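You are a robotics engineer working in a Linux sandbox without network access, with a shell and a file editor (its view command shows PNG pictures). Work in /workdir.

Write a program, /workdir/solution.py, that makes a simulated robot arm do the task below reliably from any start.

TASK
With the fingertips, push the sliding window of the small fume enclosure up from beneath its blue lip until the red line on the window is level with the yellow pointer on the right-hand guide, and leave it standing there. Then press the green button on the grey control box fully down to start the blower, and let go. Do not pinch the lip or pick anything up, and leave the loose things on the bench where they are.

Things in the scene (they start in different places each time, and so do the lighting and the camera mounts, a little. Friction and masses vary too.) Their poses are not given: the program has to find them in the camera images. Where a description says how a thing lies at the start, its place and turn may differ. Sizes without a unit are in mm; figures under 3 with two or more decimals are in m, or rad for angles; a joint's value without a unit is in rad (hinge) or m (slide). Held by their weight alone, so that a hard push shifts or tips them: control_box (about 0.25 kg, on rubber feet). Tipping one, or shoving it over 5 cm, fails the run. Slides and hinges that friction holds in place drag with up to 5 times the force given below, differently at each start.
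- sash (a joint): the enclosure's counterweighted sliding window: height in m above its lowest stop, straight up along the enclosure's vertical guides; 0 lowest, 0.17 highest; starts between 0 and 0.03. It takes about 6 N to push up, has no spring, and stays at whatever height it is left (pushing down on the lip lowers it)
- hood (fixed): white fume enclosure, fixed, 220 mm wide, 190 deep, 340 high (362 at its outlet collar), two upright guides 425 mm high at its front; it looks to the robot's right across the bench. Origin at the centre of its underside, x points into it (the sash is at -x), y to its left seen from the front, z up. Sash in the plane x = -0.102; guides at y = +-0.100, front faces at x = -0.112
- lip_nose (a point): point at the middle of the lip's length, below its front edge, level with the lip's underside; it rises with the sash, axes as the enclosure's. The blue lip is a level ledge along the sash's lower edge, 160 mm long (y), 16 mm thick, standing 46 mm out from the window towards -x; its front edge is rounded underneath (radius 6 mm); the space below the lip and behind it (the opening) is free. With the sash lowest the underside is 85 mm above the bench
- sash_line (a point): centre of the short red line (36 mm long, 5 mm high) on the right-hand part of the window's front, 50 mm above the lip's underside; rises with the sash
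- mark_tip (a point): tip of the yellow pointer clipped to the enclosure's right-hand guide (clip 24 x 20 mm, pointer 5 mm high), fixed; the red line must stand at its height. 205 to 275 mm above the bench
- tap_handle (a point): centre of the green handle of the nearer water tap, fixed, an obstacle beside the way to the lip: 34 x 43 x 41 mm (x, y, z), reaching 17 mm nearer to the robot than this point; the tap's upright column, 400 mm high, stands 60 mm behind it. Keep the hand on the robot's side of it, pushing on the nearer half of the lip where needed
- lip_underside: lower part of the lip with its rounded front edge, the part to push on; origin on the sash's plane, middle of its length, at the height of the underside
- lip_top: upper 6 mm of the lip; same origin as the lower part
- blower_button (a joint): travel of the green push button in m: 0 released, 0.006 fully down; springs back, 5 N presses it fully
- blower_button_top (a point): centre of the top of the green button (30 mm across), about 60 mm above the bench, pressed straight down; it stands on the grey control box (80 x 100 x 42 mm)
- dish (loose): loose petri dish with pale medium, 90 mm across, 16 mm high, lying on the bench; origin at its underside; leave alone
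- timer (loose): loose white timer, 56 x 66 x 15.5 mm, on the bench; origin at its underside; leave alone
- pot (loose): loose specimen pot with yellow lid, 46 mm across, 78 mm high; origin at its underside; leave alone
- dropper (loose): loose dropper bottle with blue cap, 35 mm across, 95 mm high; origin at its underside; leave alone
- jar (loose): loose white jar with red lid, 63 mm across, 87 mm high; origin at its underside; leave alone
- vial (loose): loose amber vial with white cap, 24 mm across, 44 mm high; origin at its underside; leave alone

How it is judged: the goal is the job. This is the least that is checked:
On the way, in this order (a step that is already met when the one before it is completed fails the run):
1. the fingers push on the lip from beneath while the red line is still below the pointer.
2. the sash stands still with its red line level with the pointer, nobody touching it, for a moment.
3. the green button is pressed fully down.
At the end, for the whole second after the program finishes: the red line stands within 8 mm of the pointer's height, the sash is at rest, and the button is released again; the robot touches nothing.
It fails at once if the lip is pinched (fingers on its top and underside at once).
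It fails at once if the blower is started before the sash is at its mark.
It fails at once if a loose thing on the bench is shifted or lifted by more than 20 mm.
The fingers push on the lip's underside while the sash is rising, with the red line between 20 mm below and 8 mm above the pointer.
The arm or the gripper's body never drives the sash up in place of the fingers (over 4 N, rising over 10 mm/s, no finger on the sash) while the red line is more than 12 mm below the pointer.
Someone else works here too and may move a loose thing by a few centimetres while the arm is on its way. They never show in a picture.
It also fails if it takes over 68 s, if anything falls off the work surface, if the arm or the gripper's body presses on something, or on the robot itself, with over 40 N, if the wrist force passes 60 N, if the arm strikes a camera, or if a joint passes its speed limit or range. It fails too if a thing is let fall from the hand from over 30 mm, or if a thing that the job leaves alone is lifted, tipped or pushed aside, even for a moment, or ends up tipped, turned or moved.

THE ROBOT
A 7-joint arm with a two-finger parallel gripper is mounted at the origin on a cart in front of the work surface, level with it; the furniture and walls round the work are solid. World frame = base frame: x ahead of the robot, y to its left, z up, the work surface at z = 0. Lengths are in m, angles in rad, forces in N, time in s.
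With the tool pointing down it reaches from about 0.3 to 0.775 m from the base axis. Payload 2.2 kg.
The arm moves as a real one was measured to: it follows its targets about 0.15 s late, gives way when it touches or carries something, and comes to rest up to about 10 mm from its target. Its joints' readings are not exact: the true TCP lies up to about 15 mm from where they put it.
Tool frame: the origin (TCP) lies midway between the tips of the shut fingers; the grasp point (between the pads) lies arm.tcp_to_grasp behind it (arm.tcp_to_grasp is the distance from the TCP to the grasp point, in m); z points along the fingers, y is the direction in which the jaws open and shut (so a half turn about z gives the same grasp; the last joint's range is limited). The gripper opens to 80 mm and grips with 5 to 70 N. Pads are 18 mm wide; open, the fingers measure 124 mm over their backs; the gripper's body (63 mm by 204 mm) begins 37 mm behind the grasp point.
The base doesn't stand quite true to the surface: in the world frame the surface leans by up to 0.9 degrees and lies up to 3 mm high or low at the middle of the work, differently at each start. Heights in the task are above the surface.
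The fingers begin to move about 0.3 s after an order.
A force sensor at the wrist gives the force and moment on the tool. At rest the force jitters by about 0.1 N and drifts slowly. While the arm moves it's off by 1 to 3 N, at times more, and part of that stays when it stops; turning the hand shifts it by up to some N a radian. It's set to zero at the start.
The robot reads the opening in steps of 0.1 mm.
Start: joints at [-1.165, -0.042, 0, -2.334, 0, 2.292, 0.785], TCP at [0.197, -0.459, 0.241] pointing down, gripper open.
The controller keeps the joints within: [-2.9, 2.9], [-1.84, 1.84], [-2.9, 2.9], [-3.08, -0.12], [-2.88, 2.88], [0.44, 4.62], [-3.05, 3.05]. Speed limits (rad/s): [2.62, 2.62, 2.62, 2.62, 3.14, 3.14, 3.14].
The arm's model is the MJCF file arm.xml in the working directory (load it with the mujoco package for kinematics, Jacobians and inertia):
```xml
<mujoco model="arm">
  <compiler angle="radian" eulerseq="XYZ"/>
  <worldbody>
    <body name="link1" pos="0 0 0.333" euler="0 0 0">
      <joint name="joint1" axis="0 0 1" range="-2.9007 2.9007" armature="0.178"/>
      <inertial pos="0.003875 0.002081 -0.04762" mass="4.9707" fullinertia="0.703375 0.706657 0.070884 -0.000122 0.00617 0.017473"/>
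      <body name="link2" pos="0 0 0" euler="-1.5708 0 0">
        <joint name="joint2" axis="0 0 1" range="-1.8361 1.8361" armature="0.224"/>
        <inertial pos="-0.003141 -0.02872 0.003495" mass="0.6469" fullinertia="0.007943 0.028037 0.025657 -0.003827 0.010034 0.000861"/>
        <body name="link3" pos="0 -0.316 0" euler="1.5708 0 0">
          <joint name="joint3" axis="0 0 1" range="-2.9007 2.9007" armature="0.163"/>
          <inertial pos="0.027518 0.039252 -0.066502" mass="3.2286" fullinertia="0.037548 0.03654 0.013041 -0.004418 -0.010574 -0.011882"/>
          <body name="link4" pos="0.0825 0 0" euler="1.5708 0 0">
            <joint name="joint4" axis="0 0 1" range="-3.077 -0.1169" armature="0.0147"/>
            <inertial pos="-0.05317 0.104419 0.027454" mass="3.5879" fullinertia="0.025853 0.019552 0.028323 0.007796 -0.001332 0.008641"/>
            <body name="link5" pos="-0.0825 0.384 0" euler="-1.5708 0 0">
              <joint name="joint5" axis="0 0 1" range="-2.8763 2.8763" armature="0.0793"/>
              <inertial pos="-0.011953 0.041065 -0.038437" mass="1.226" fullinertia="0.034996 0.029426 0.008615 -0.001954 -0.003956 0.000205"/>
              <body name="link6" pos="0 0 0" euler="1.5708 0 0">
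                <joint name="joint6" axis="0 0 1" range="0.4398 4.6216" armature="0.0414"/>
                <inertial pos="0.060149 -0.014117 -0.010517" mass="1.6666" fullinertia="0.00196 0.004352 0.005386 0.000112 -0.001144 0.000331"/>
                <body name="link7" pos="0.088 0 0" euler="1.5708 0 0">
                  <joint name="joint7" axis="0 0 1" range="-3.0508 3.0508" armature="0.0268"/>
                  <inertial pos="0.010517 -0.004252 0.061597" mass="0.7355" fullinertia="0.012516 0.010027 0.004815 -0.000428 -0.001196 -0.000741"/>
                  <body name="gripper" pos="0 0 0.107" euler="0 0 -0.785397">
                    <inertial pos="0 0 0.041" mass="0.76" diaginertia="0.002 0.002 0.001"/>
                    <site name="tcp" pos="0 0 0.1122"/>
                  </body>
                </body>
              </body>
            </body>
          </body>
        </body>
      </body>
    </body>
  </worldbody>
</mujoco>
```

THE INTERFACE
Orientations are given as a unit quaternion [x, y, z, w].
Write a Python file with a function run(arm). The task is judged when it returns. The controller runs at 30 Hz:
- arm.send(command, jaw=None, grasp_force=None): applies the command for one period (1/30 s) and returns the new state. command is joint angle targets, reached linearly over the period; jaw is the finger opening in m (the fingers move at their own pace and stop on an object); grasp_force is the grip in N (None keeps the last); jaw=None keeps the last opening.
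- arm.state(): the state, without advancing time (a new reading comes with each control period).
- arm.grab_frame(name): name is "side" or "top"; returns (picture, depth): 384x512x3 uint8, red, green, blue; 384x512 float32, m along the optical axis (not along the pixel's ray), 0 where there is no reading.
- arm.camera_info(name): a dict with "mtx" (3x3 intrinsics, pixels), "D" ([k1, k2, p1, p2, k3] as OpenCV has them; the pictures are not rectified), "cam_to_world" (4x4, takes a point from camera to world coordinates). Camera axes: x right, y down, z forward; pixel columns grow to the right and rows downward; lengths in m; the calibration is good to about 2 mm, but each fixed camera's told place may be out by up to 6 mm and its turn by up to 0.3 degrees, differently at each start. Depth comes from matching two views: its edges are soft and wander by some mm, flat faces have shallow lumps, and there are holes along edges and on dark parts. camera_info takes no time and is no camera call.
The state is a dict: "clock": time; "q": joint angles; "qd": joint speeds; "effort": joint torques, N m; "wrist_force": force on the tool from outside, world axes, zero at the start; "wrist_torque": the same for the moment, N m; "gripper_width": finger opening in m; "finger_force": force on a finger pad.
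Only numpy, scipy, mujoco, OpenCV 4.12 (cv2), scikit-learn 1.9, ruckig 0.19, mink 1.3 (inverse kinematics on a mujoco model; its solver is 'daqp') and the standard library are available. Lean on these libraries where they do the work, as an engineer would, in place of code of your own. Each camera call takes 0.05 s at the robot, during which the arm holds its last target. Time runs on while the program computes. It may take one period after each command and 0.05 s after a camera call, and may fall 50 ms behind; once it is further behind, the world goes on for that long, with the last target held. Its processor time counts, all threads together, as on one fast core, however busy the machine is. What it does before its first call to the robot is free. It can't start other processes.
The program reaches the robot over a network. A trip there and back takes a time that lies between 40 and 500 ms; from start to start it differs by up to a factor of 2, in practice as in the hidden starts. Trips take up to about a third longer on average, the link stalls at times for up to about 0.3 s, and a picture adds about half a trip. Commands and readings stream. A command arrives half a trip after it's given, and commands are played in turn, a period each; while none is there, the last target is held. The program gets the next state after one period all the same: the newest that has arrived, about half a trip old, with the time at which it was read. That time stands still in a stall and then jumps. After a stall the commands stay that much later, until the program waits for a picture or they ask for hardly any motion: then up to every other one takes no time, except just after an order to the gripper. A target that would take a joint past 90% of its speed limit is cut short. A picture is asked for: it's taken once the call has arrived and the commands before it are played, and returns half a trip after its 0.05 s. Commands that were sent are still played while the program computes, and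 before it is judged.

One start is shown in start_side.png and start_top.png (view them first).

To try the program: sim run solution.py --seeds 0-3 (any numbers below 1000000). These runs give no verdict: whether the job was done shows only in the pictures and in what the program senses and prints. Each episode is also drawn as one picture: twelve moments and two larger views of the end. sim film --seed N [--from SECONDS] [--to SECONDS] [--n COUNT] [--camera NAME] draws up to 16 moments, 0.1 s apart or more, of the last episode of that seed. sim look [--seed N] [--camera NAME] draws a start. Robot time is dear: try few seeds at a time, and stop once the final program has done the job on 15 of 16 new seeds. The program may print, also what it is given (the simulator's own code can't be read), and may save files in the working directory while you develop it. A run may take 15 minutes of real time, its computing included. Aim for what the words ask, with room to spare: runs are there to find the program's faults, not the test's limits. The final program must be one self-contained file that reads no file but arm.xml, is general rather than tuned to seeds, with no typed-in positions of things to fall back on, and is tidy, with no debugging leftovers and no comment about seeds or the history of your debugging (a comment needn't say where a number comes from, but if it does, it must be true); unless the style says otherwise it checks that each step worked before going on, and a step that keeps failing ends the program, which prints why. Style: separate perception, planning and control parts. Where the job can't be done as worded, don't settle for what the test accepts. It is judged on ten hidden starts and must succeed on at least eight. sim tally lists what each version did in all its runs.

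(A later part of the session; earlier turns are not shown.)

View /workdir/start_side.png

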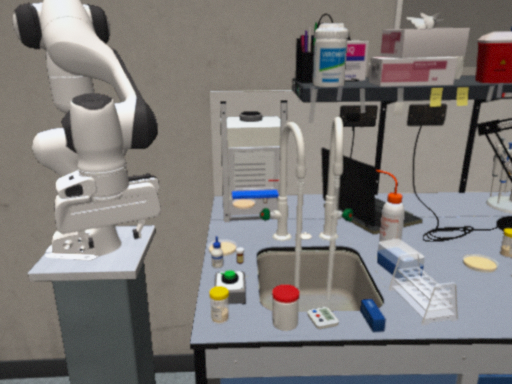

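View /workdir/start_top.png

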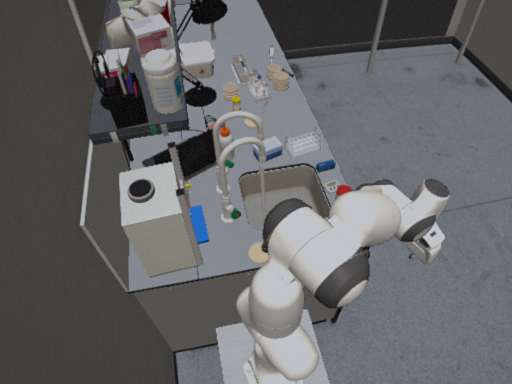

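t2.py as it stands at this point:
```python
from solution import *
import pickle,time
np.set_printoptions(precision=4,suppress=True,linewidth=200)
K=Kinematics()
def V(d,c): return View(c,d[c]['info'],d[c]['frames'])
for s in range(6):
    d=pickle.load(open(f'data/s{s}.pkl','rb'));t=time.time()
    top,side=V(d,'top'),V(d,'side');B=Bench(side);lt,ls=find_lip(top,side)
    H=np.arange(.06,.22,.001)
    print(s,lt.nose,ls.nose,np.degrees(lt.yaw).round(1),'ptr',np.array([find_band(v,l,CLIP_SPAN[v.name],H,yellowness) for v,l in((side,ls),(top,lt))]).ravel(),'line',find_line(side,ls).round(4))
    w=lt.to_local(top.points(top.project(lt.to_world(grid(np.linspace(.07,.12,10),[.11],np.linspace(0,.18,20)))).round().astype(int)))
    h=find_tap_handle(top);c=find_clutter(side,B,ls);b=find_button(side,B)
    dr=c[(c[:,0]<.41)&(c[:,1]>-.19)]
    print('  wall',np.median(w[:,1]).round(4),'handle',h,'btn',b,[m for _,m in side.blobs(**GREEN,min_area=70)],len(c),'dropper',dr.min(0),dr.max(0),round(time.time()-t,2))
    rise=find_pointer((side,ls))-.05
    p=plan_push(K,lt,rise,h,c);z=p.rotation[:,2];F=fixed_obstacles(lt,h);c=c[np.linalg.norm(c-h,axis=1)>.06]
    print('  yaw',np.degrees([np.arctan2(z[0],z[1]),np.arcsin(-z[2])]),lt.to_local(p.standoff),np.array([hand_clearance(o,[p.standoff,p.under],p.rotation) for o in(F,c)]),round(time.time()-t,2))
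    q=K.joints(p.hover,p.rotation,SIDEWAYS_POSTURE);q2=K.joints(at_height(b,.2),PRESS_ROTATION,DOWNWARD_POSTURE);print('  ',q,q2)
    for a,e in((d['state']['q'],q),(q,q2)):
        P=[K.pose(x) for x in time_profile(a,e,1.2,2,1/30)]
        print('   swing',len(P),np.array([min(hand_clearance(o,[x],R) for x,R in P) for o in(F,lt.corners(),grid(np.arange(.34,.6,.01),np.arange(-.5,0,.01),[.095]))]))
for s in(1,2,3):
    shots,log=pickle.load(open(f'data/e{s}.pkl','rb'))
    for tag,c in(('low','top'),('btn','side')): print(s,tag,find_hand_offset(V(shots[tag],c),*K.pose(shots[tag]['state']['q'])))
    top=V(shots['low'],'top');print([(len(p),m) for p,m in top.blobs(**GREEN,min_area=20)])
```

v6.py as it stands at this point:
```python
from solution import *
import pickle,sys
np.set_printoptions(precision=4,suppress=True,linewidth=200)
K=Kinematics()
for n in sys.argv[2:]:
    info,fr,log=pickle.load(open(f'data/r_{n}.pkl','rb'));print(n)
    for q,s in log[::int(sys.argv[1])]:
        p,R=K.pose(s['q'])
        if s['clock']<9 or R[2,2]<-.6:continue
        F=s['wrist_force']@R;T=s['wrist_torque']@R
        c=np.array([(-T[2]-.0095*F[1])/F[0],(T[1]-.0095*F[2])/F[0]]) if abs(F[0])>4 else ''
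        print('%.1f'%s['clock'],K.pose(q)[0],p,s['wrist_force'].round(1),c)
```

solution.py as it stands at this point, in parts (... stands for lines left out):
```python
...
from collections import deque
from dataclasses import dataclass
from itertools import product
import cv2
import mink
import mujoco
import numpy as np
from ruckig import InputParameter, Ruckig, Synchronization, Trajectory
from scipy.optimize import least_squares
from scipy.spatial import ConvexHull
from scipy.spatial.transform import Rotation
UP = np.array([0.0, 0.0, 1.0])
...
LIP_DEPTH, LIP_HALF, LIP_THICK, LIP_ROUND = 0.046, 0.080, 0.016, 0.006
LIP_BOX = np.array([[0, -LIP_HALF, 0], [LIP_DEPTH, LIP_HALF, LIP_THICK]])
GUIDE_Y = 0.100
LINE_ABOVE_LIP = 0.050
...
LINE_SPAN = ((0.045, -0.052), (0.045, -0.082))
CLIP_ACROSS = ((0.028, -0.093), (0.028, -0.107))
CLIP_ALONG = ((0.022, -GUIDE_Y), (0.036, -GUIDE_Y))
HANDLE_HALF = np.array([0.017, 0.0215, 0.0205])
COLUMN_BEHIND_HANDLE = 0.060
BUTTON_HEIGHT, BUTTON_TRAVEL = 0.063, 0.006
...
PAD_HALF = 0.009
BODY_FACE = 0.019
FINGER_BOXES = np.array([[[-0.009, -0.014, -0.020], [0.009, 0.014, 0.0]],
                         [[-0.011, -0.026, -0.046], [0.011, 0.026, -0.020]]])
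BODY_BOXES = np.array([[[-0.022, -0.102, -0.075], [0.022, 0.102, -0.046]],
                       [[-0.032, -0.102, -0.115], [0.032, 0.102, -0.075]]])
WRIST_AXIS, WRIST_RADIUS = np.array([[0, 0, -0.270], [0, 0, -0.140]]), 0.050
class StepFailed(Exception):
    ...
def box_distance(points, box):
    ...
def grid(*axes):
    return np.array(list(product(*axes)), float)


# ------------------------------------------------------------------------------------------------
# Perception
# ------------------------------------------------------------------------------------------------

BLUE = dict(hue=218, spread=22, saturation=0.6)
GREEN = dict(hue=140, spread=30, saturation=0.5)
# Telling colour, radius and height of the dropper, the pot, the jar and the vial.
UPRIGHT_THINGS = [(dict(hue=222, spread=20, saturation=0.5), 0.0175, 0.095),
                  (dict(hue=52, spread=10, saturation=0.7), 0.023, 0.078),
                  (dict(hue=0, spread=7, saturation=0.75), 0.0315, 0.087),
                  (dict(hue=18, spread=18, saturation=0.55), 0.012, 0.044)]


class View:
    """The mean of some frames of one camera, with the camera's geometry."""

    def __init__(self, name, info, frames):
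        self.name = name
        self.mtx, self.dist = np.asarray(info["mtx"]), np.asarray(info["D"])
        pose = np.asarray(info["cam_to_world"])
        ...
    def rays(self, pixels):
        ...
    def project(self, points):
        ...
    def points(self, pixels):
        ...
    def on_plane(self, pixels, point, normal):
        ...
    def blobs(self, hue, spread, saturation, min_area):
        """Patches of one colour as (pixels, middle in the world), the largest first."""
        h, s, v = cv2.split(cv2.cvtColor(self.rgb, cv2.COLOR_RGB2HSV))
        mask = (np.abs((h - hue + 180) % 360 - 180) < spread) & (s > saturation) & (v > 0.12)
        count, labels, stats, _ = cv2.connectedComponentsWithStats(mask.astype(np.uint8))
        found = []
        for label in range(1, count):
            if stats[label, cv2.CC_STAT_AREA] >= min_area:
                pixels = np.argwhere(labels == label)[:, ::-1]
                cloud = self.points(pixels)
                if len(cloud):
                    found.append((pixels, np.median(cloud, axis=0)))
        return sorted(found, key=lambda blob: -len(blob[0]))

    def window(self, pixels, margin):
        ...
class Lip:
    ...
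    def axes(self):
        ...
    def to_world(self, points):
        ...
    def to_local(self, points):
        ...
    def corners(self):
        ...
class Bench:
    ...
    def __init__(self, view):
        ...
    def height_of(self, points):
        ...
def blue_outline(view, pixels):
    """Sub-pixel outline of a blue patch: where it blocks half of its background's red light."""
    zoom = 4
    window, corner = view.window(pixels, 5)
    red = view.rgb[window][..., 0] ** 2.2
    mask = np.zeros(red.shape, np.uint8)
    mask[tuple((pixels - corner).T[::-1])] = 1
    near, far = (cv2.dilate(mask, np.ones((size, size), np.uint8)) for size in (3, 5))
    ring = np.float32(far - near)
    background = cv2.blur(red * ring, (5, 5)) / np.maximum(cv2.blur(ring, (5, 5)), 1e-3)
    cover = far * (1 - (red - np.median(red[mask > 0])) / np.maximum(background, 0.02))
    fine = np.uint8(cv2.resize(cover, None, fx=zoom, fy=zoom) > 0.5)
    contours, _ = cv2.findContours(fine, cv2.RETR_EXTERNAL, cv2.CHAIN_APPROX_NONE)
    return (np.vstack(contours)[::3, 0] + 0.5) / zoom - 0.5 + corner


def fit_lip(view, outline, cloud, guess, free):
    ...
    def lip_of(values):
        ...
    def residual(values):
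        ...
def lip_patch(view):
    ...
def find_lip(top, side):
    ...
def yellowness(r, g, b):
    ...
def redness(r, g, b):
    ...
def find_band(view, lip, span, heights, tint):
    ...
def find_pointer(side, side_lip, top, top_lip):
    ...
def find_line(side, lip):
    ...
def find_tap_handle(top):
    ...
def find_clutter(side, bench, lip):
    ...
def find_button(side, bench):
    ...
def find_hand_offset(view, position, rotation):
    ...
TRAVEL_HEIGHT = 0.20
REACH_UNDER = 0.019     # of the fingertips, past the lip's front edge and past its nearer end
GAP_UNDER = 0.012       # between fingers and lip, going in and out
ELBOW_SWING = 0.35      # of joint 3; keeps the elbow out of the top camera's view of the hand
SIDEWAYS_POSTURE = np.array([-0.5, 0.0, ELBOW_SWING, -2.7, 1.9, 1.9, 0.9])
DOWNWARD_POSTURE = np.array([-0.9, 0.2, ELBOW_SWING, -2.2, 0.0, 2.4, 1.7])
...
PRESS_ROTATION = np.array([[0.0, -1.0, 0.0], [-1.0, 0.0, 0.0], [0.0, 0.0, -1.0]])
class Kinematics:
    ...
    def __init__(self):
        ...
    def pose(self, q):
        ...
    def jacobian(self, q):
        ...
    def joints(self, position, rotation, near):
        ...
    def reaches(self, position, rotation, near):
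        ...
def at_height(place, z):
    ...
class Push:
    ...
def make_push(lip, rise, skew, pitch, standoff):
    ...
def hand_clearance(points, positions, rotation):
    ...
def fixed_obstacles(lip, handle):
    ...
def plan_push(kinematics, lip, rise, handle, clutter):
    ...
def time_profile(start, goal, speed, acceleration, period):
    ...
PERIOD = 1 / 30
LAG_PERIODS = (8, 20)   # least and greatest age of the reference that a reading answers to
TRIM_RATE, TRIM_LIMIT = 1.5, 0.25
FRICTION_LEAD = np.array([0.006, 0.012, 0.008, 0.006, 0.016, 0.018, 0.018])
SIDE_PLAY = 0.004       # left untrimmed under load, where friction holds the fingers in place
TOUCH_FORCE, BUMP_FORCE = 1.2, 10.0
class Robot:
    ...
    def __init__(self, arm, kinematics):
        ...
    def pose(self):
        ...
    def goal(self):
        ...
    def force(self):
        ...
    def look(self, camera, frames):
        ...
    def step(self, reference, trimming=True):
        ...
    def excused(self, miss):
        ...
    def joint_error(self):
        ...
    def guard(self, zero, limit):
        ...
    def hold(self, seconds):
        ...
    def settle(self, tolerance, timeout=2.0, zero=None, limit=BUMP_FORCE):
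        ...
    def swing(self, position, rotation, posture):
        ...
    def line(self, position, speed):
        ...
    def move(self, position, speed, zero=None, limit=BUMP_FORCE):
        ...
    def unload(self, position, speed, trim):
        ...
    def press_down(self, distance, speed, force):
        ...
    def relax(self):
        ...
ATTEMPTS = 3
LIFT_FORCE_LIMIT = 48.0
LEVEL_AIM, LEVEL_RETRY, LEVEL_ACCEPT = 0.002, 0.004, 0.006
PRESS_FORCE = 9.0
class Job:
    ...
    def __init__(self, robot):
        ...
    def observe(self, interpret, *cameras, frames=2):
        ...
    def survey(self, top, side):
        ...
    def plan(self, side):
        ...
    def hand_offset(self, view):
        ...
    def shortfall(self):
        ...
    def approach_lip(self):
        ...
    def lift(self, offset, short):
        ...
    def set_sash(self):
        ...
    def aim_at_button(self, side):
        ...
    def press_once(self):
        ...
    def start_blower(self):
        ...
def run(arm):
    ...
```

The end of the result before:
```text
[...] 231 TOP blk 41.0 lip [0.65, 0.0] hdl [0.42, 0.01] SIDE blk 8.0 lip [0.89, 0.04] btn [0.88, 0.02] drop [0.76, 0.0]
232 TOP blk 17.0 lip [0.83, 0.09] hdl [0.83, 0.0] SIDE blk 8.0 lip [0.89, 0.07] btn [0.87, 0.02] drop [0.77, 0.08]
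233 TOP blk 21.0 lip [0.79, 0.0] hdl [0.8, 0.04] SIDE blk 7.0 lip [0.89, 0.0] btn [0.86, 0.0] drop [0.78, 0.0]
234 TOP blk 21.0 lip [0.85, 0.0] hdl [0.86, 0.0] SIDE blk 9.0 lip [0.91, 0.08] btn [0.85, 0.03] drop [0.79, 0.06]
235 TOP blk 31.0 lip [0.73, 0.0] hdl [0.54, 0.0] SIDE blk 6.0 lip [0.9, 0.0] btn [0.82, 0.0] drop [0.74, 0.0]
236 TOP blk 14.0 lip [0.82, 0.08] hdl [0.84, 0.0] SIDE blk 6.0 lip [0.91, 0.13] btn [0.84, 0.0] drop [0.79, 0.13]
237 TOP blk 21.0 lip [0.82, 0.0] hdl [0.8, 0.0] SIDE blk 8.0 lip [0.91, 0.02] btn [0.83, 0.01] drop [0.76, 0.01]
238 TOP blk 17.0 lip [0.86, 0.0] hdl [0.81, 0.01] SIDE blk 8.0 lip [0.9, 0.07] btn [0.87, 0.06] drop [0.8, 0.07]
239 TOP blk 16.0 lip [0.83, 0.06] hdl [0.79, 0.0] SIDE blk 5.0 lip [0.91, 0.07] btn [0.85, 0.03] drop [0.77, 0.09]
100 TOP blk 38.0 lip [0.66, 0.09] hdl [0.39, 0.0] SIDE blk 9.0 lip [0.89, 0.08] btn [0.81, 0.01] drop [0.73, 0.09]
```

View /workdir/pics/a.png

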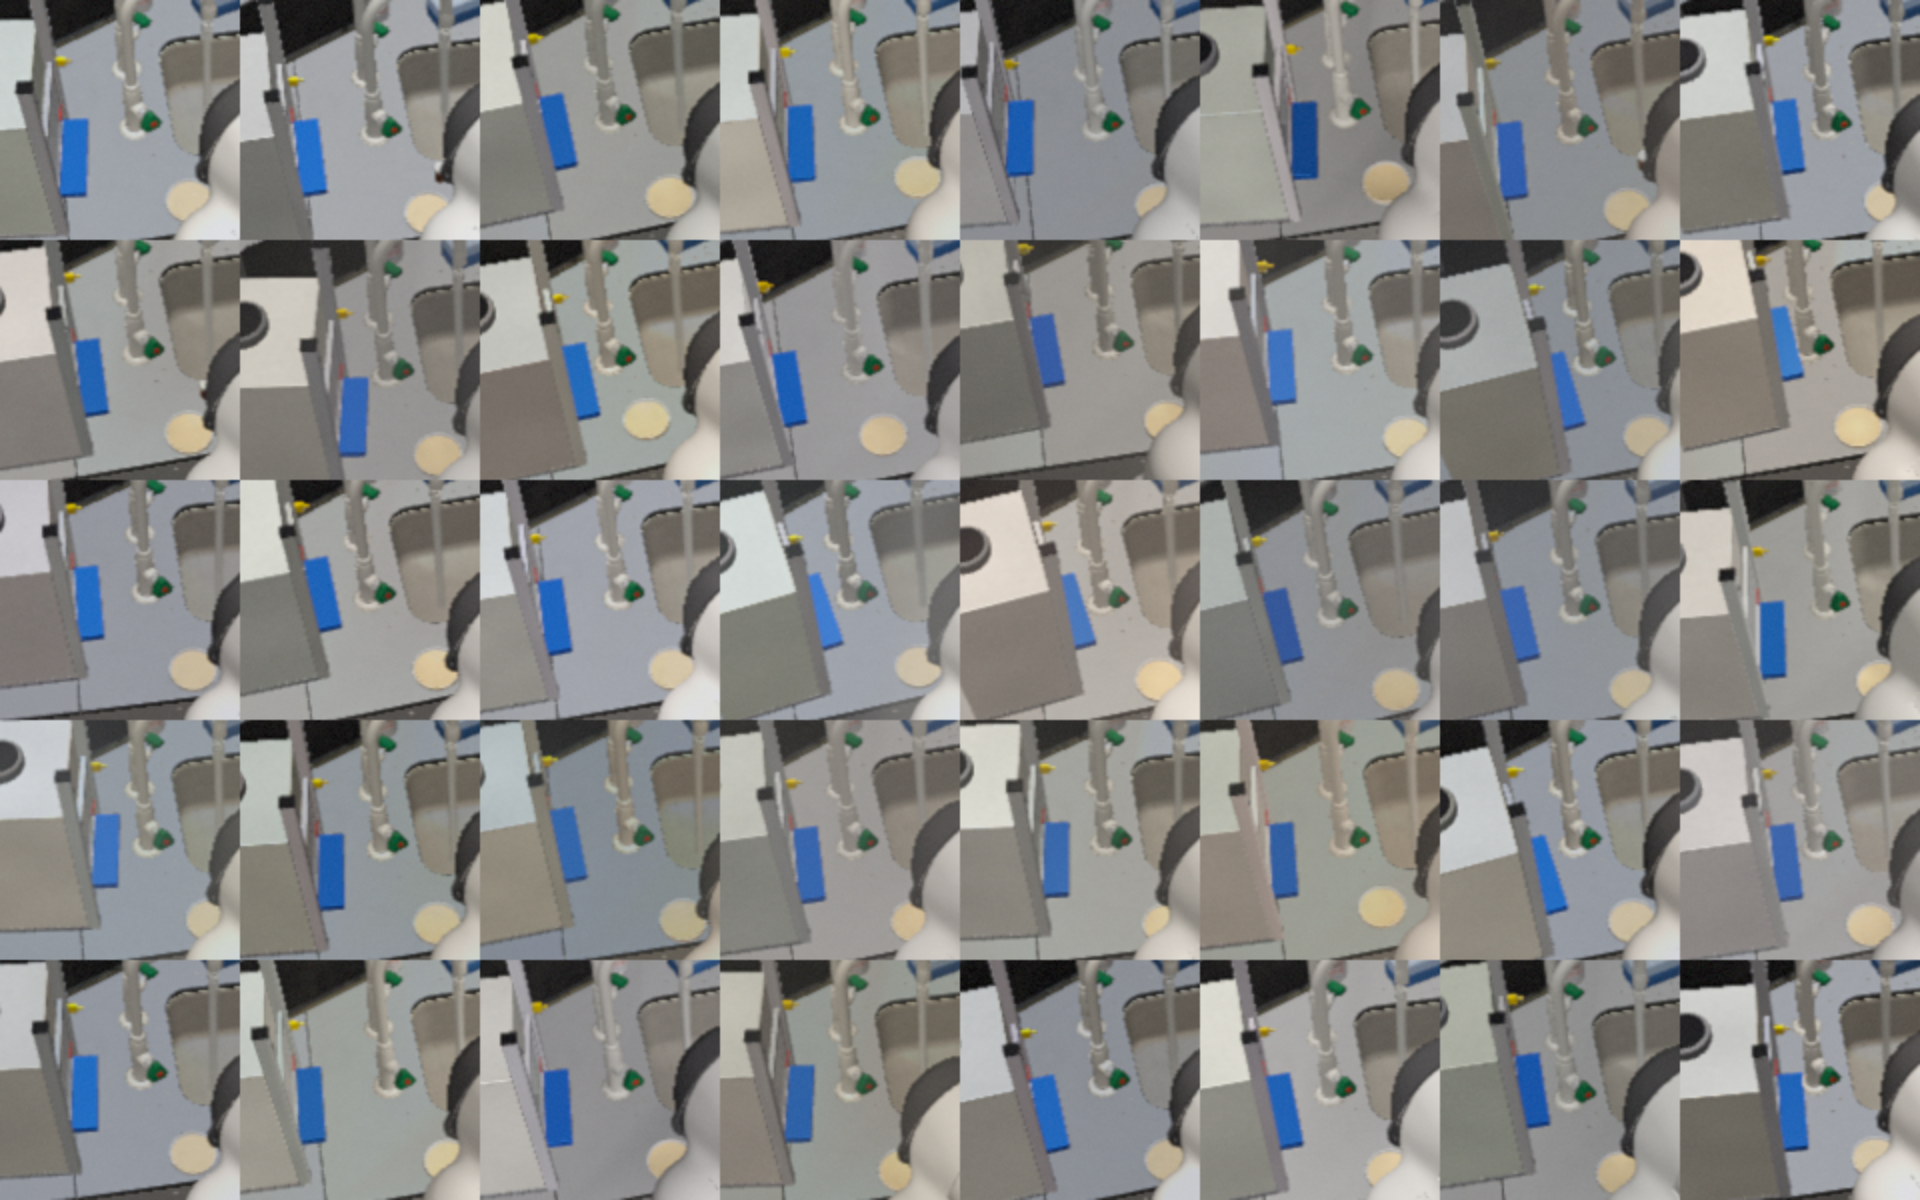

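```bash
cd /workdir; python - <<'E'
s=open('solution.py').read()
def rep(a,b):
    global s
    assert a in s,a
    s=s.replace(a,b)
a=s.index('BLUE = dict');b=s.index('class View')
s=s[:a]+'''BLUE = dict(hue=220, spread=24, saturation=0.3)
GREEN = dict(hue=140, spread=32, saturation=0.2)
# Telling colour, radius and height of the dropper, the pot, the jar and the vial.
UPRIGHT_THINGS = [(dict(BLUE, min_area=10), 0.0175, 0.095),
                  (dict(hue=52, spread=12, saturation=0.45, min_area=60), 0.023, 0.078),
                  (dict(hue=0, spread=10, saturation=0.45, min_area=100), 0.0315, 0.087),
                  (dict(hue=14, spread=14, saturation=0.5, min_area=15), 0.012, 0.044)]


'''+s[b:]
rep('''                pixels = np.argwhere(labels == label)[:, ::-1]
''','''                pixels = np.argwhere(labels == label)[:, ::-1]
                # Sheen pales a colour, so each patch is trimmed by its own saturation.
                vivid = s[pixels[:, 1], pixels[:, 0]]
                pixels = pixels[vivid > 0.6 * np.percentile(vivid, 70)]
''')
rep('''    cover = far * (1 - (red - np.median(red[mask > 0])) / np.maximum(background, 0.02))
''','''    own = np.median(red[mask > 0])
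    cover = far * (1 - (red - own) / np.maximum(background - own, 0.02))
''')
open('solution.py','w').write(s)
s=open('t2.py').read()
s=s.replace("range(6)","(0,1,2,3,4,5,100,104)").replace("find_pointer((side,ls))","find_pointer(side,ls,top,lt)")
open('t2.py','w').write(s)
E
python t2.py | grep -E 'ptr|wall' | sed 's/\[array.*\])\]//' | cut -c1-170;cat solution.py rec.py > dbg.py; for s in 210 215 219 230; do sim run dbg.py --seeds $s | sed '/plan_push\|find_lip\|find_button\|0.1395/s/| tcp.*//'; done
```

```text
seed 210: stopped at 1.72 s: the program stopped with an error, or used up its computing time (1.72 s, 0.05 s of it while the program computed)
  peaks (forces smoothed over 0.04 s; joint_speed as a share of its limit): {'wrist_N': 0.05, 'joint_speed': 0.0}
  printed:
    Traceback (most recent call last):
      File "/workdir/dbg.py", line 802, in run
        try:_run(r)
            ~~~~^^^
      File "/workdir/dbg.py", line 771, in run
        job = Job(robot)
      File "/workdir/dbg.py", line 656, in __init__
        self.observe(self.survey, "top", "side", frames=3)
        ~~~~~~~~~~~~^^^^^^^^^^^^^^^^^^^^^^^^^^^^^^^^^^^^^^
      File "/workdir/dbg.py", line 662, in observe
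        return interpret(*(self.robot.look(camera, frames) for camera in cameras))
      File "/workdir/dbg.py", line 673, in survey
        self.plan(side)
        ~~~~~~~~~^^^^^^
      File "/workdir/dbg.py", line 677, in plan
        self.handle, find_clutter(side, self.bench, self.side_lip))
                     ~~~~~~~~~~~~^^^^^^^^^^^^^^^^^^^^^^^^^^^^^^^^^
      File "/workdir/dbg.py", line 312, in find_clutter
        for _, middle in side.blobs(**colour, min_area=8):
                         ~~~~~~~~~~^^^^^^^^^^^^^^^^^^^^^^
    TypeError: program.View.blobs() got multiple values for keyword argument 'min_area'
    1.7 find_lip (array([0.481 , 0.0782, 0.1066]), array([0.4759, 0.0907, 0.1142]), 91) 
    1.7 find_band ('side', array([0.1278, 0.4476, 0.1395])) 
    1.7 find_band ('top', array([0.1272, 0.6795, 0.1395])) 
    1.7 find_button [ 0.4264 -0.3004  0.0715] 
    data/r_45058.pkl
1 run
seed 215: stopped at 1.28 s: the program stopped with an error, or used up its computing time (1.28 s, 0.05 s of it while the program computed)
  peaks (forces smoothed over 0.04 s; joint_speed as a share of its limit): {'wrist_N': 0.09, 'joint_speed': 0.0}
  printed:
    Traceback (most recent call last):
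      File "/workdir/dbg.py", line 802, in run
        try:_run(r)
            ~~~~^^^
      File "/workdir/dbg.py", line 771, in run
        job = Job(robot)
      File "/workdir/dbg.py", line 656, in __init__
        self.observe(self.survey, "top", "side", frames=3)
        ~~~~~~~~~~~~^^^^^^^^^^^^^^^^^^^^^^^^^^^^^^^^^^^^^^
      File "/workdir/dbg.py", line 662, in observe
        return interpret(*(self.robot.look(camera, frames) for camera in cameras))
      File "/workdir/dbg.py", line 673, in survey
        self.plan(side)
        ~~~~~~~~~^^^^^^
      File "/workdir/dbg.py", line 677, in plan
        self.handle, find_clutter(side, self.bench, self.side_lip))
                     ~~~~~~~~~~~~^^^^^^^^^^^^^^^^^^^^^^^^^^^^^^^^^
      File "/workdir/dbg.py", line 312, in find_clutter
        for _, middle in side.blobs(**colour, min_area=8):
                         ~~~~~~~~~~^^^^^^^^^^^^^^^^^^^^^^
    TypeError: program.View.blobs() got multiple values for keyword argument 'min_area'
    1.2 find_lip (array([0.5307, 0.072 , 0.1101]), array([0.5303, 0.073 , 0.1196]), 94) 
    1.2 find_band ('side', array([0.1273, 0.2727, 0.1395])) 
    1.2 find_band ('top', array([0.1275, 0.6248, 0.1395])) 
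    1.2 find_button [ 0.4403 -0.2314  0.0735] 
    data/r_25259.pkl
1 run
seed 219: stopped at 1.39 s: the program stopped with an error, or used up its computing time (1.39 s, 0.06 s of it while the program computed)
  peaks (forces smoothed over 0.04 s; joint_speed as a share of its limit): {'wrist_N': 0.05, 'joint_speed': 0.0}
  printed:
    Traceback (most recent call last):
      File "/workdir/dbg.py", line 802, in run
        try:_run(r)
            ~~~~^^^
      File "/workdir/dbg.py", line 771, in run
        job = Job(robot)
      File "/workdir/dbg.py", line 656, in __init__
        self.observe(self.survey, "top", "side", frames=3)
        ~~~~~~~~~~~~^^^^^^^^^^^^^^^^^^^^^^^^^^^^^^^^^^^^^^
      File "/workdir/dbg.py", line 662, in observe
        return interpret(*(self.robot.look(camera, frames) for camera in cameras))
      File "/workdir/dbg.py", line 673, in survey
        self.plan(side)
        ~~~~~~~~~^^^^^^
      File "/workdir/dbg.py", line 677, in plan
        self.handle, find_clutter(side, self.bench, self.side_lip))
                     ~~~~~~~~~~~~^^^^^^^^^^^^^^^^^^^^^^^^^^^^^^^^^
      File "/workdir/dbg.py", line 312, in find_clutter
        for _, middle in side.blobs(**colour, min_area=8):
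                         ~~~~~~~~~~^^^^^^^^^^^^^^^^^^^^^^
    TypeError: program.View.blobs() got multiple values for keyword argument 'min_area'
    1.3 find_lip (array([0.4952, 0.098 , 0.1008]), array([0.4984, 0.0922, 0.1014]), 96) 
    1.3 find_band ('side', array([0.1699, 0.0058, 0.1395])) 
    1.3 find_band ('top', array([0.1044, 0.5384, 0.1395])) 
    The pointer is not clear from the side; taking its height from the top camera.
    1.3 find_button [ 0.406  -0.23    0.0574] 
    data/r_82299.pkl
1 run
seed 230: stopped at 1.32 s: the program stopped with an error, or used up its computing time (1.32 s, 0.05 s of it while the program computed)
  peaks (forces smoothed over 0.04 s; joint_speed as a share of its limit): {'wrist_N': 0.07, 'joint_speed': 0.0}
  printed:
    Traceback (most recent call last):
      File "/workdir/dbg.py", line 802, in run
        try:_run(r)
            ~~~~^^^
      File "/workdir/dbg.py", line 771, in run
        job = Job(robot)
      File "/workdir/dbg.py", line 656, in __init__
        self.observe(self.survey, "top", "side", frames=3)
        ~~~~~~~~~~~~^^^^^^^^^^^^^^^^^^^^^^^^^^^^^^^^^^^^^^
      File "/workdir/dbg.py", line 662, in observe
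        return interpret(*(self.robot.look(camera, frames) for camera in cameras))
      File "/workdir/dbg.py", line 673, in survey
        self.plan(side)
        ~~~~~~~~~^^^^^^
      File "/workdir/dbg.py", line 677, in plan
        self.handle, find_clutter(side, self.bench, self.side_lip))
                     ~~~~~~~~~~~~^^^^^^^^^^^^^^^^^^^^^^^^^^^^^^^^^
      File "/workdir/dbg.py", line 312, in find_clutter
        for _, middle in side.blobs(**colour, min_area=8):
                         ~~~~~~~~~~^^^^^^^^^^^^^^^^^^^^^^
    TypeError: program.View.blobs() got multiple values for keyword argument 'min_area'
    1.3 find_lip (array([0.4672, 0.0954, 0.0967]), array([0.4668, 0.0986, 0.0912]), 96) 
    1.3 find_band ('side', array([0.1822, 0.3646, 0.1395])) 
    1.3 find_band ('top', array([0.1797, 0.6551, 0.1395])) 
    1.3 find_button [ 0.4109 -0.2165  0.0575] 
    data/r_85015.pkl
1 run
Traceback (most recent call last):
  File "/workdir/t2.py", line 10, in <module>
    print(s,lt.nose,ls.nose,np.degrees(lt.yaw).round(1),'ptr',np.array([find_band(v,l,CLIP_SPAN[v.name],H,yellowness) for v,l in((side,ls),(top,lt))]).ravel(),'line',find_line(side,ls).round(4))
                                                                                      ^^^^^^^^^
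NameError: name 'CLIP_SPAN' is not defined. Did you mean: 'LINE_SPAN'?
```

```bash
cd /workdir; sed -i 's/side.blobs(\*\*colour, min_area=8)/side.blobs(**colour)/' solution.py; python - <<'E'
import pickle
st=pickle.load(open('data/s0.pkl','rb'))['state']
for s,n in((210,45058),(215,25259),(219,82299),(230,85015)):
    i,fr,_=pickle.load(open(f'data/r_{n}.pkl','rb'))
    d={c:dict(info=i[c],frames=[f[1] for f in fr if f[0]==c]) for c in i};d['state']=st
    pickle.dump(d,open(f'data/s{s}.pkl','wb'))
s=open('t2.py').read()
s=s.replace("100,104)","100,104,210,215,219,230)").replace("CLIP_SPAN[v.name]","dict(side=CLIP_ACROSS,top=CLIP_ALONG)[v.name]")
open('t2.py','w').write(s)
E
python t2.py | grep -E 'ptr|wall|yaw' | sed 's/\[array.*\])\]//' | cut -c1-170
```

```text
0 [0.4749 0.1576 0.1088] [0.4713 0.1604 0.1066] 81.5 ptr [0.1479 0.4592 0.1486 0.6967] line 0.0492
  wall 0.1084 handle [0.535  0.0195 0.0973] btn [ 0.4284 -0.3295  0.0637]  120 dropper [ 0.3381 -0.1312  0.0611] [ 0.3731 -0.0962  0.0991] 0.23
  yaw [38.5126 14.    ] [-0.032   0.08   -0.0265] [0.0195 0.0676] 0.35
1 [0.4845 0.1291 0.0957] [0.4909 0.1197 0.0997] 95.5 ptr [0.1615 0.4763 0.1665 0.7355] line 0.0485
  wall 0.1084 handle [0.5354 0.0289 0.0833] btn [ 0.412  -0.3075  0.0621]  120 dropper [ 0.3481 -0.1343  0.0571] [ 0.3831 -0.0993  0.0951] 0.21
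  yaw [34.5267 14.    ] [-0.024   0.1    -0.0268] [0.0146 0.0375] 0.33
2 [0.4442 0.0779 0.0978] [0.44   0.0786 0.0986] 82.8 ptr [0.1269 0.5094 0.1272 0.6654] line 0.0497
  wall 0.1094 handle [0.5366 0.0224 0.0962] btn [ 0.4067 -0.3195  0.0629]  120 dropper [ 0.3482 -0.1364  0.0601] [ 0.3832 -0.1014  0.0981] 0.23
  yaw [27.2221 20.    ] [-0.012   0.115  -0.0284] [0.0193 0.0297] 0.35
3 [0.472  0.1058 0.1027] [0.4744 0.1098 0.0982] 90.2 ptr [0.1363 0.4914 0.1347 0.5919] line 0.0506
  wall 0.1099 handle [0.5336 0.019  0.0862] btn [ 0.4037 -0.333   0.0548]  120 dropper [ 0.3591 -0.1528  0.0493] [ 0.3941 -0.1178  0.0873] 0.2
  yaw [29.8252 14.    ] [-0.024   0.1    -0.0265] [0.0195 0.045 ] 0.32
4 [0.4775 0.1216 0.1066] [0.4785 0.1181 0.1129] 82.6 ptr [0.1526 0.4296 0.1547 0.7506] line 0.0499
  wall 0.1081 handle [0.5306 0.0239 0.0865] btn [ 0.4127 -0.3152  0.0669]  120 dropper [ 0.3603 -0.1484  0.0619] [ 0.3953 -0.1134  0.0999] 0.21
  yaw [37.419 14.   ] [-0.032   0.08   -0.0265] [0.0195 0.0631] 0.34
5 [0.511  0.0984 0.0843] [0.5074 0.1034 0.0921] 85.2 ptr [0.1499 0.5165 0.1508 0.6605] line 0.0487
  wall 0.1098 handle [0.5343 0.0174 0.0863] btn [ 0.4234 -0.245   0.0629]  96 dropper [ 0.3716 -0.1476  0.059 ] [ 0.4066 -0.1126  0.097 ] 0.22
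  yaw [39.7556 14.    ] [-0.012   0.115  -0.0266] [0.0156 0.0479] 0.34
100 [0.467  0.1074 0.0997] [0.4624 0.1158 0.1022] 82.7 ptr [0.157  0.635  0.1609 0.5634] line 0.049
  wall 0.1066 handle [0.5371 0.014  0.0856] btn [ 0.4048 -0.2852  0.0609]  120 dropper [ 0.3415 -0.1324  0.0559] [ 0.3765 -0.0974  0.0939] 0.21
  yaw [37.3244 14.    ] [-0.012   0.115  -0.0265] [0.0195 0.0505] 0.35
104 [0.4837 0.0994 0.0982] [0.4858 0.1032 0.1026] 83.0 ptr [0.1954 0.0054 0.1558 0.6876] line 0.0495
  wall 0.108 handle [0.5306 0.0247 0.083 ] btn [ 0.4193 -0.2434  0.0603]  120 dropper [ 0.3408 -0.1292  0.0562] [ 0.3758 -0.0942  0.0942] 0.19
  yaw [37.0338 20.    ] [-0.024   0.1    -0.0291] [0.0184 0.0401] 0.31
210 [0.481  0.0782 0.1066] [0.4759 0.0907 0.1142] 90.6 ptr [0.1278 0.4476 0.1272 0.6795] line 0.0499
  wall 0.1085 handle [0.5359 0.0123 0.0918] btn [ 0.4264 -0.3004  0.0715]  96 dropper [ 0.3522 -0.1317  0.0656] [ 0.3872 -0.0967  0.1036] 0.2
  yaw [24.422 26.   ] [-0.012   0.115  -0.0317] [0.0192 0.0186] 0.32
215 [0.5307 0.072  0.1101] [0.5303 0.073  0.1196] 93.9 ptr [0.1273 0.2727 0.1275 0.6248] line 0.0486
  wall 0.109 handle [0.5325 0.0239 0.0907] btn [ 0.4403 -0.2314  0.0735]  120 dropper [ 0.3395 -0.1359  0.0686] [ 0.3745 -0.1009  0.1066] 0.19
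  yaw [46.0553 20.    ] [-0.012   0.115  -0.0299] [0.0083 0.0205] 0.31
219 [0.4952 0.098  0.1008] [0.4984 0.0922 0.1014] 96.4 ptr [0.1699 0.0058 0.1044 0.5384] line 0.0497
  wall 0.1104 handle [0.5328 0.0301 0.0868] btn [ 0.406  -0.23    0.0574]  96 dropper [ 0.3397 -0.1331  0.0528] [ 0.3747 -0.0981  0.0908] 0.21
  yaw [33.6098 26.    ] [-0.012   0.115  -0.0328] [0.0117 0.0351] 0.32
230 [0.4672 0.0954 0.0967] [0.4668 0.0986 0.0912] 96.4 ptr [0.1822 0.3646 0.1797 0.6551] line 0.0502
  wall 0.1109 handle [0.5344 0.0249 0.0911] btn [ 0.4109 -0.2165  0.0575]  96 dropper [ 0.3407 -0.1196  0.0524] [ 0.3757 -0.0846  0.0904] 0.21
  yaw [23.6485 26.    ] [-0.012   0.115  -0.0321] [0.0167 0.0201] 0.32
```

```bash
cd /workdir; cat solution.py rec.py > dbg.py; for s in 210 215 219 230; do sim run dbg.py --seeds $s | sed '/plan_push\|find_lip\|find_button\|0.1395/s/| tcp.*//'; done
```

```text
seed 210: ran (43.61 s, 0.24 s of it while the program computed)
  peaks (forces smoothed over 0.04 s; joint_speed as a share of its limit): {'wrist_N': 14.52, 'joint_speed': 0.38}
  printed:
    1.7 find_lip (array([0.481 , 0.0782, 0.1066]), array([0.4759, 0.0907, 0.1142]), 91) 
    1.7 find_band ('side', array([0.1278, 0.4476, 0.1395])) 
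    1.7 find_band ('top', array([0.1272, 0.6795, 0.1395])) 
    1.7 find_button [ 0.4264 -0.3004  0.0715] 
    1.8 plan_push (array([24., 26.]), array([-0.012 ,  0.115 , -0.0317]), array([0.0192, 0.0186])) 
    2.2 find_band ('side', array([0.0499, 0.2351, 0.0496])) | tcp [ 0.1972 -0.459   0.241 ] F [ 0.   0.1 -0. ]
    5.1 plan_push (array([24., 26.]), array([-0.012 ,  0.115 , -0.0317]), array([0.0192, 0.0192])) 
    8.9 find_hand_offset [-0.0026 -0.0139  0.0014] | tcp [0.3666 0.0652 0.0795] F [ 0.  -0.6  0.3]
    16.1 find_band ('side', array([0.0712, 0.2205, 0.0716])) | tcp [0.4274 0.1104 0.1032] F [  6.1  -1.8 -10.1]
    20.4 find_band ('side', array([0.1167, 0.2025, 0.1172])) | tcp [0.4199 0.1137 0.1541] F [ 4.6 -1.8 -4.2]
    23.4 find_band ('side', array([0.1272, 0.2109, 0.1269])) | tcp [0.4203 0.1133 0.1646] F [  7.1  -0.  -10.1]
    27.1 find_band ('side', array([0.1271, 0.2076, 0.1268])) | tcp [0.4178 0.0651 0.1529] F [ 0.3 -0.1  0.3]
    Sash set: the red line stands -0.7 mm from the pointer.
    34.0 find_button [ 0.4263 -0.3006  0.0715] 
    34.0 find_hand_offset [-0.0088  0.0061  0.005 ] | tcp [ 0.4261 -0.3003  0.1122] F [ 0.2 -0.2  0.1]
    Button pressed with 13.5 N; it gave way by 6.4 mm.
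    data/r_45058.pkl
seed 210 drawn, picture: /workdir/pics/film_28_210.png
1 run
seed 215: ran (39.46 s, 0.3 s of it while the program computed)
  peaks (forces smoothed over 0.04 s; joint_speed as a share of its limit): {'wrist_N': 12.4, 'joint_speed': 0.38}
  printed:
    1.2 find_lip (array([0.5307, 0.072 , 0.1101]), array([0.5303, 0.073 , 0.1196]), 94) 
    1.2 find_band ('side', array([0.1273, 0.2727, 0.1395])) 
    1.2 find_band ('top', array([0.1275, 0.6248, 0.1395])) 
    1.2 find_button [ 0.4403 -0.2314  0.0735] 
    1.4 plan_push (array([46., 20.]), array([-0.012 ,  0.115 , -0.0299]), array([0.0083, 0.0205])) 
    1.8 find_band ('side', array([0.0485, 0.0629, 0.0497])) | tcp [ 0.1972 -0.459   0.241 ] F [-0.   0.   0.1]
    5.0 plan_push (array([46., 20.]), array([-0.012 ,  0.115 , -0.0299]), array([0.0083, 0.0213])) 
    8.7 find_hand_offset [-0.0112 -0.0043  0.0034] | tcp [0.4171 0.0507 0.0854] F [ 0.  -0.3  0.1]
    16.3 find_band ('side', array([0.0626, 0.0538, 0.0623])) | tcp [0.4819 0.0886 0.1038] F [ 1.5 -0.4 -9. ]
    18.8 find_band ('side', array([0.1193, 0.066 , 0.1205])) | tcp [0.4821 0.0897 0.1629] F [ 3.6 -2.1 -7.5]
    20.4 find_band ('side', array([0.126 , 0.0819, 0.1271])) | tcp [0.482  0.0893 0.1695] F [ 4.4 -1.9 -8.2]
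    24.0 find_band ('side', array([0.126 , 0.0741, 0.1268])) | tcp [0.4791 0.0479 0.1593] F [ 0.3 -0.4 -0.1]
    Sash set: the red line stands -1.3 mm from the pointer.
    30.3 find_button [ 0.4401 -0.2313  0.0735] 
    30.3 find_hand_offset [-0.0059  0.0049  0.0073] | tcp [ 0.441  -0.2313  0.1158] F [ 0.2 -0.2 -0.3]
    Button pressed with 11.8 N; it gave way by 6.2 mm.
    data/r_25259.pkl
seed 215 drawn, picture: /workdir/pics/film_29_215.png
1 run
seed 219: ran (40.06 s, 0.25 s of it while the program computed)
  peaks (forces smoothed over 0.04 s; joint_speed as a share of its limit): {'wrist_N': 12.8, 'joint_speed': 0.38}
  printed:
    1.3 find_lip (array([0.4952, 0.098 , 0.1008]), array([0.4984, 0.0922, 0.1014]), 96) 
    1.3 find_band ('side', array([0.1699, 0.0058, 0.1395])) 
    1.3 find_band ('top', array([0.1044, 0.5384, 0.1395])) 
    The pointer is not clear from the side; taking its height from the top camera.
    1.3 find_button [ 0.406  -0.23    0.0574] 
    1.4 plan_push (array([34., 26.]), array([-0.012 ,  0.115 , -0.0328]), array([0.0117, 0.0351])) 
    1.9 find_band ('side', array([0.0496, 0.2118, 0.0496])) | tcp [ 0.1972 -0.459   0.241 ] F [-0.   0.1  0. ]
    5.2 plan_push (array([39., 14.]), array([-0.012 ,  0.115 , -0.0269]), array([0.012 , 0.0267])) 
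    9.7 find_hand_offset [-0.0092 -0.0011 -0.002 ] | tcp [0.3827 0.0726 0.079 ] F [0.4 0.4 0.5]
    17.9 find_band ('side', array([0.0655, 0.2028, 0.0651])) | tcp [0.4454 0.1099 0.104 ] F [  3.6   2.3 -10.7]
    19.9 find_band ('side', array([0.0969, 0.1945, 0.0967])) | tcp [0.4456 0.1097 0.1359] F [  5.4   1.7 -10.7]
    21.4 find_band ('side', array([0.1035, 0.1987, 0.1036])) | tcp [0.4457 0.1097 0.1426] F [  6.    1.5 -10.8]
    25.1 find_band ('side', array([0.1036, 0.1962, 0.1039])) | tcp [0.4425 0.0678 0.1324] F [0.5 0.2 0.1]
    Sash set: the red line stands -0.8 mm from the pointer.
    32.1 find_button [ 0.4059 -0.2298  0.0575] 
    32.1 find_hand_offset [-0.0056  0.0039 -0.0052] | tcp [ 0.4072 -0.2306  0.0978] F [0.7 0.1 0.5]
    Button pressed with 12.1 N; it gave way by 5.8 mm.
    data/r_82299.pkl
seed 219 drawn, picture: /workdir/pics/film_30_219.png
1 run
seed 230: ran (40.53 s, 0.23 s of it while the program computed)
  peaks (forces smoothed over 0.04 s; joint_speed as a share of its limit): {'wrist_N': 16.48, 'joint_speed': 0.38}
  printed:
    1.3 find_lip (array([0.4672, 0.0954, 0.0967]), array([0.4668, 0.0986, 0.0912]), 96) 
    1.3 find_band ('side', array([0.1822, 0.3646, 0.1395])) 
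    1.3 find_band ('top', array([0.1797, 0.6551, 0.1395])) 
    1.3 find_button [ 0.4109 -0.2165  0.0575] 
    1.4 plan_push (array([24., 26.]), array([-0.012 ,  0.115 , -0.0321]), array([0.0167, 0.0201])) 
    1.8 find_band ('side', array([0.0503, 0.2048, 0.0496])) | tcp [ 0.1972 -0.459   0.241 ] F [ 0.1 -0.  -0.2]
    4.6 plan_push (array([24., 26.]), array([-0.012 ,  0.115 , -0.0321]), array([0.0167, 0.0256])) 
    8.4 find_hand_offset [-0.0007  0.0024  0.006 ] | tcp [0.3548 0.0702 0.0693] F [ 0.2 -0.   0.8]
    15.8 find_band ('side', array([0.0684, 0.2134, 0.0678])) | tcp [0.4085 0.1062 0.088 ] F [  3.8  -1.1 -14. ]
    21.0 find_band ('side', array([0.1733, 0.2004, 0.1732])) | tcp [0.4065 0.106  0.1943] F [  7.7  -1.9 -13.5]
    22.5 find_band ('side', array([0.1827, 0.2003, 0.1819])) | tcp [0.4062 0.1061 0.2032] F [  8.5  -2.1 -13.2]
    26.3 find_band ('side', array([0.1828, 0.1957, 0.1816])) | tcp [0.406  0.0618 0.1902] F [ 0.3 -0.2  0.2]
    Sash set: the red line stands +0.5 mm from the pointer.
    32.4 find_button [ 0.411  -0.2168  0.0575] 
    32.4 find_hand_offset [-0.0062  0.0085 -0.004 ] | tcp [ 0.4116 -0.2168  0.0979] F [-0.1  0.1  0.4]
    Button pressed with 13.0 N; it gave way by 6.0 mm.
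    data/r_85015.pkl
seed 230 drawn, picture: /workdir/pics/film_31_230.png
1 run
```

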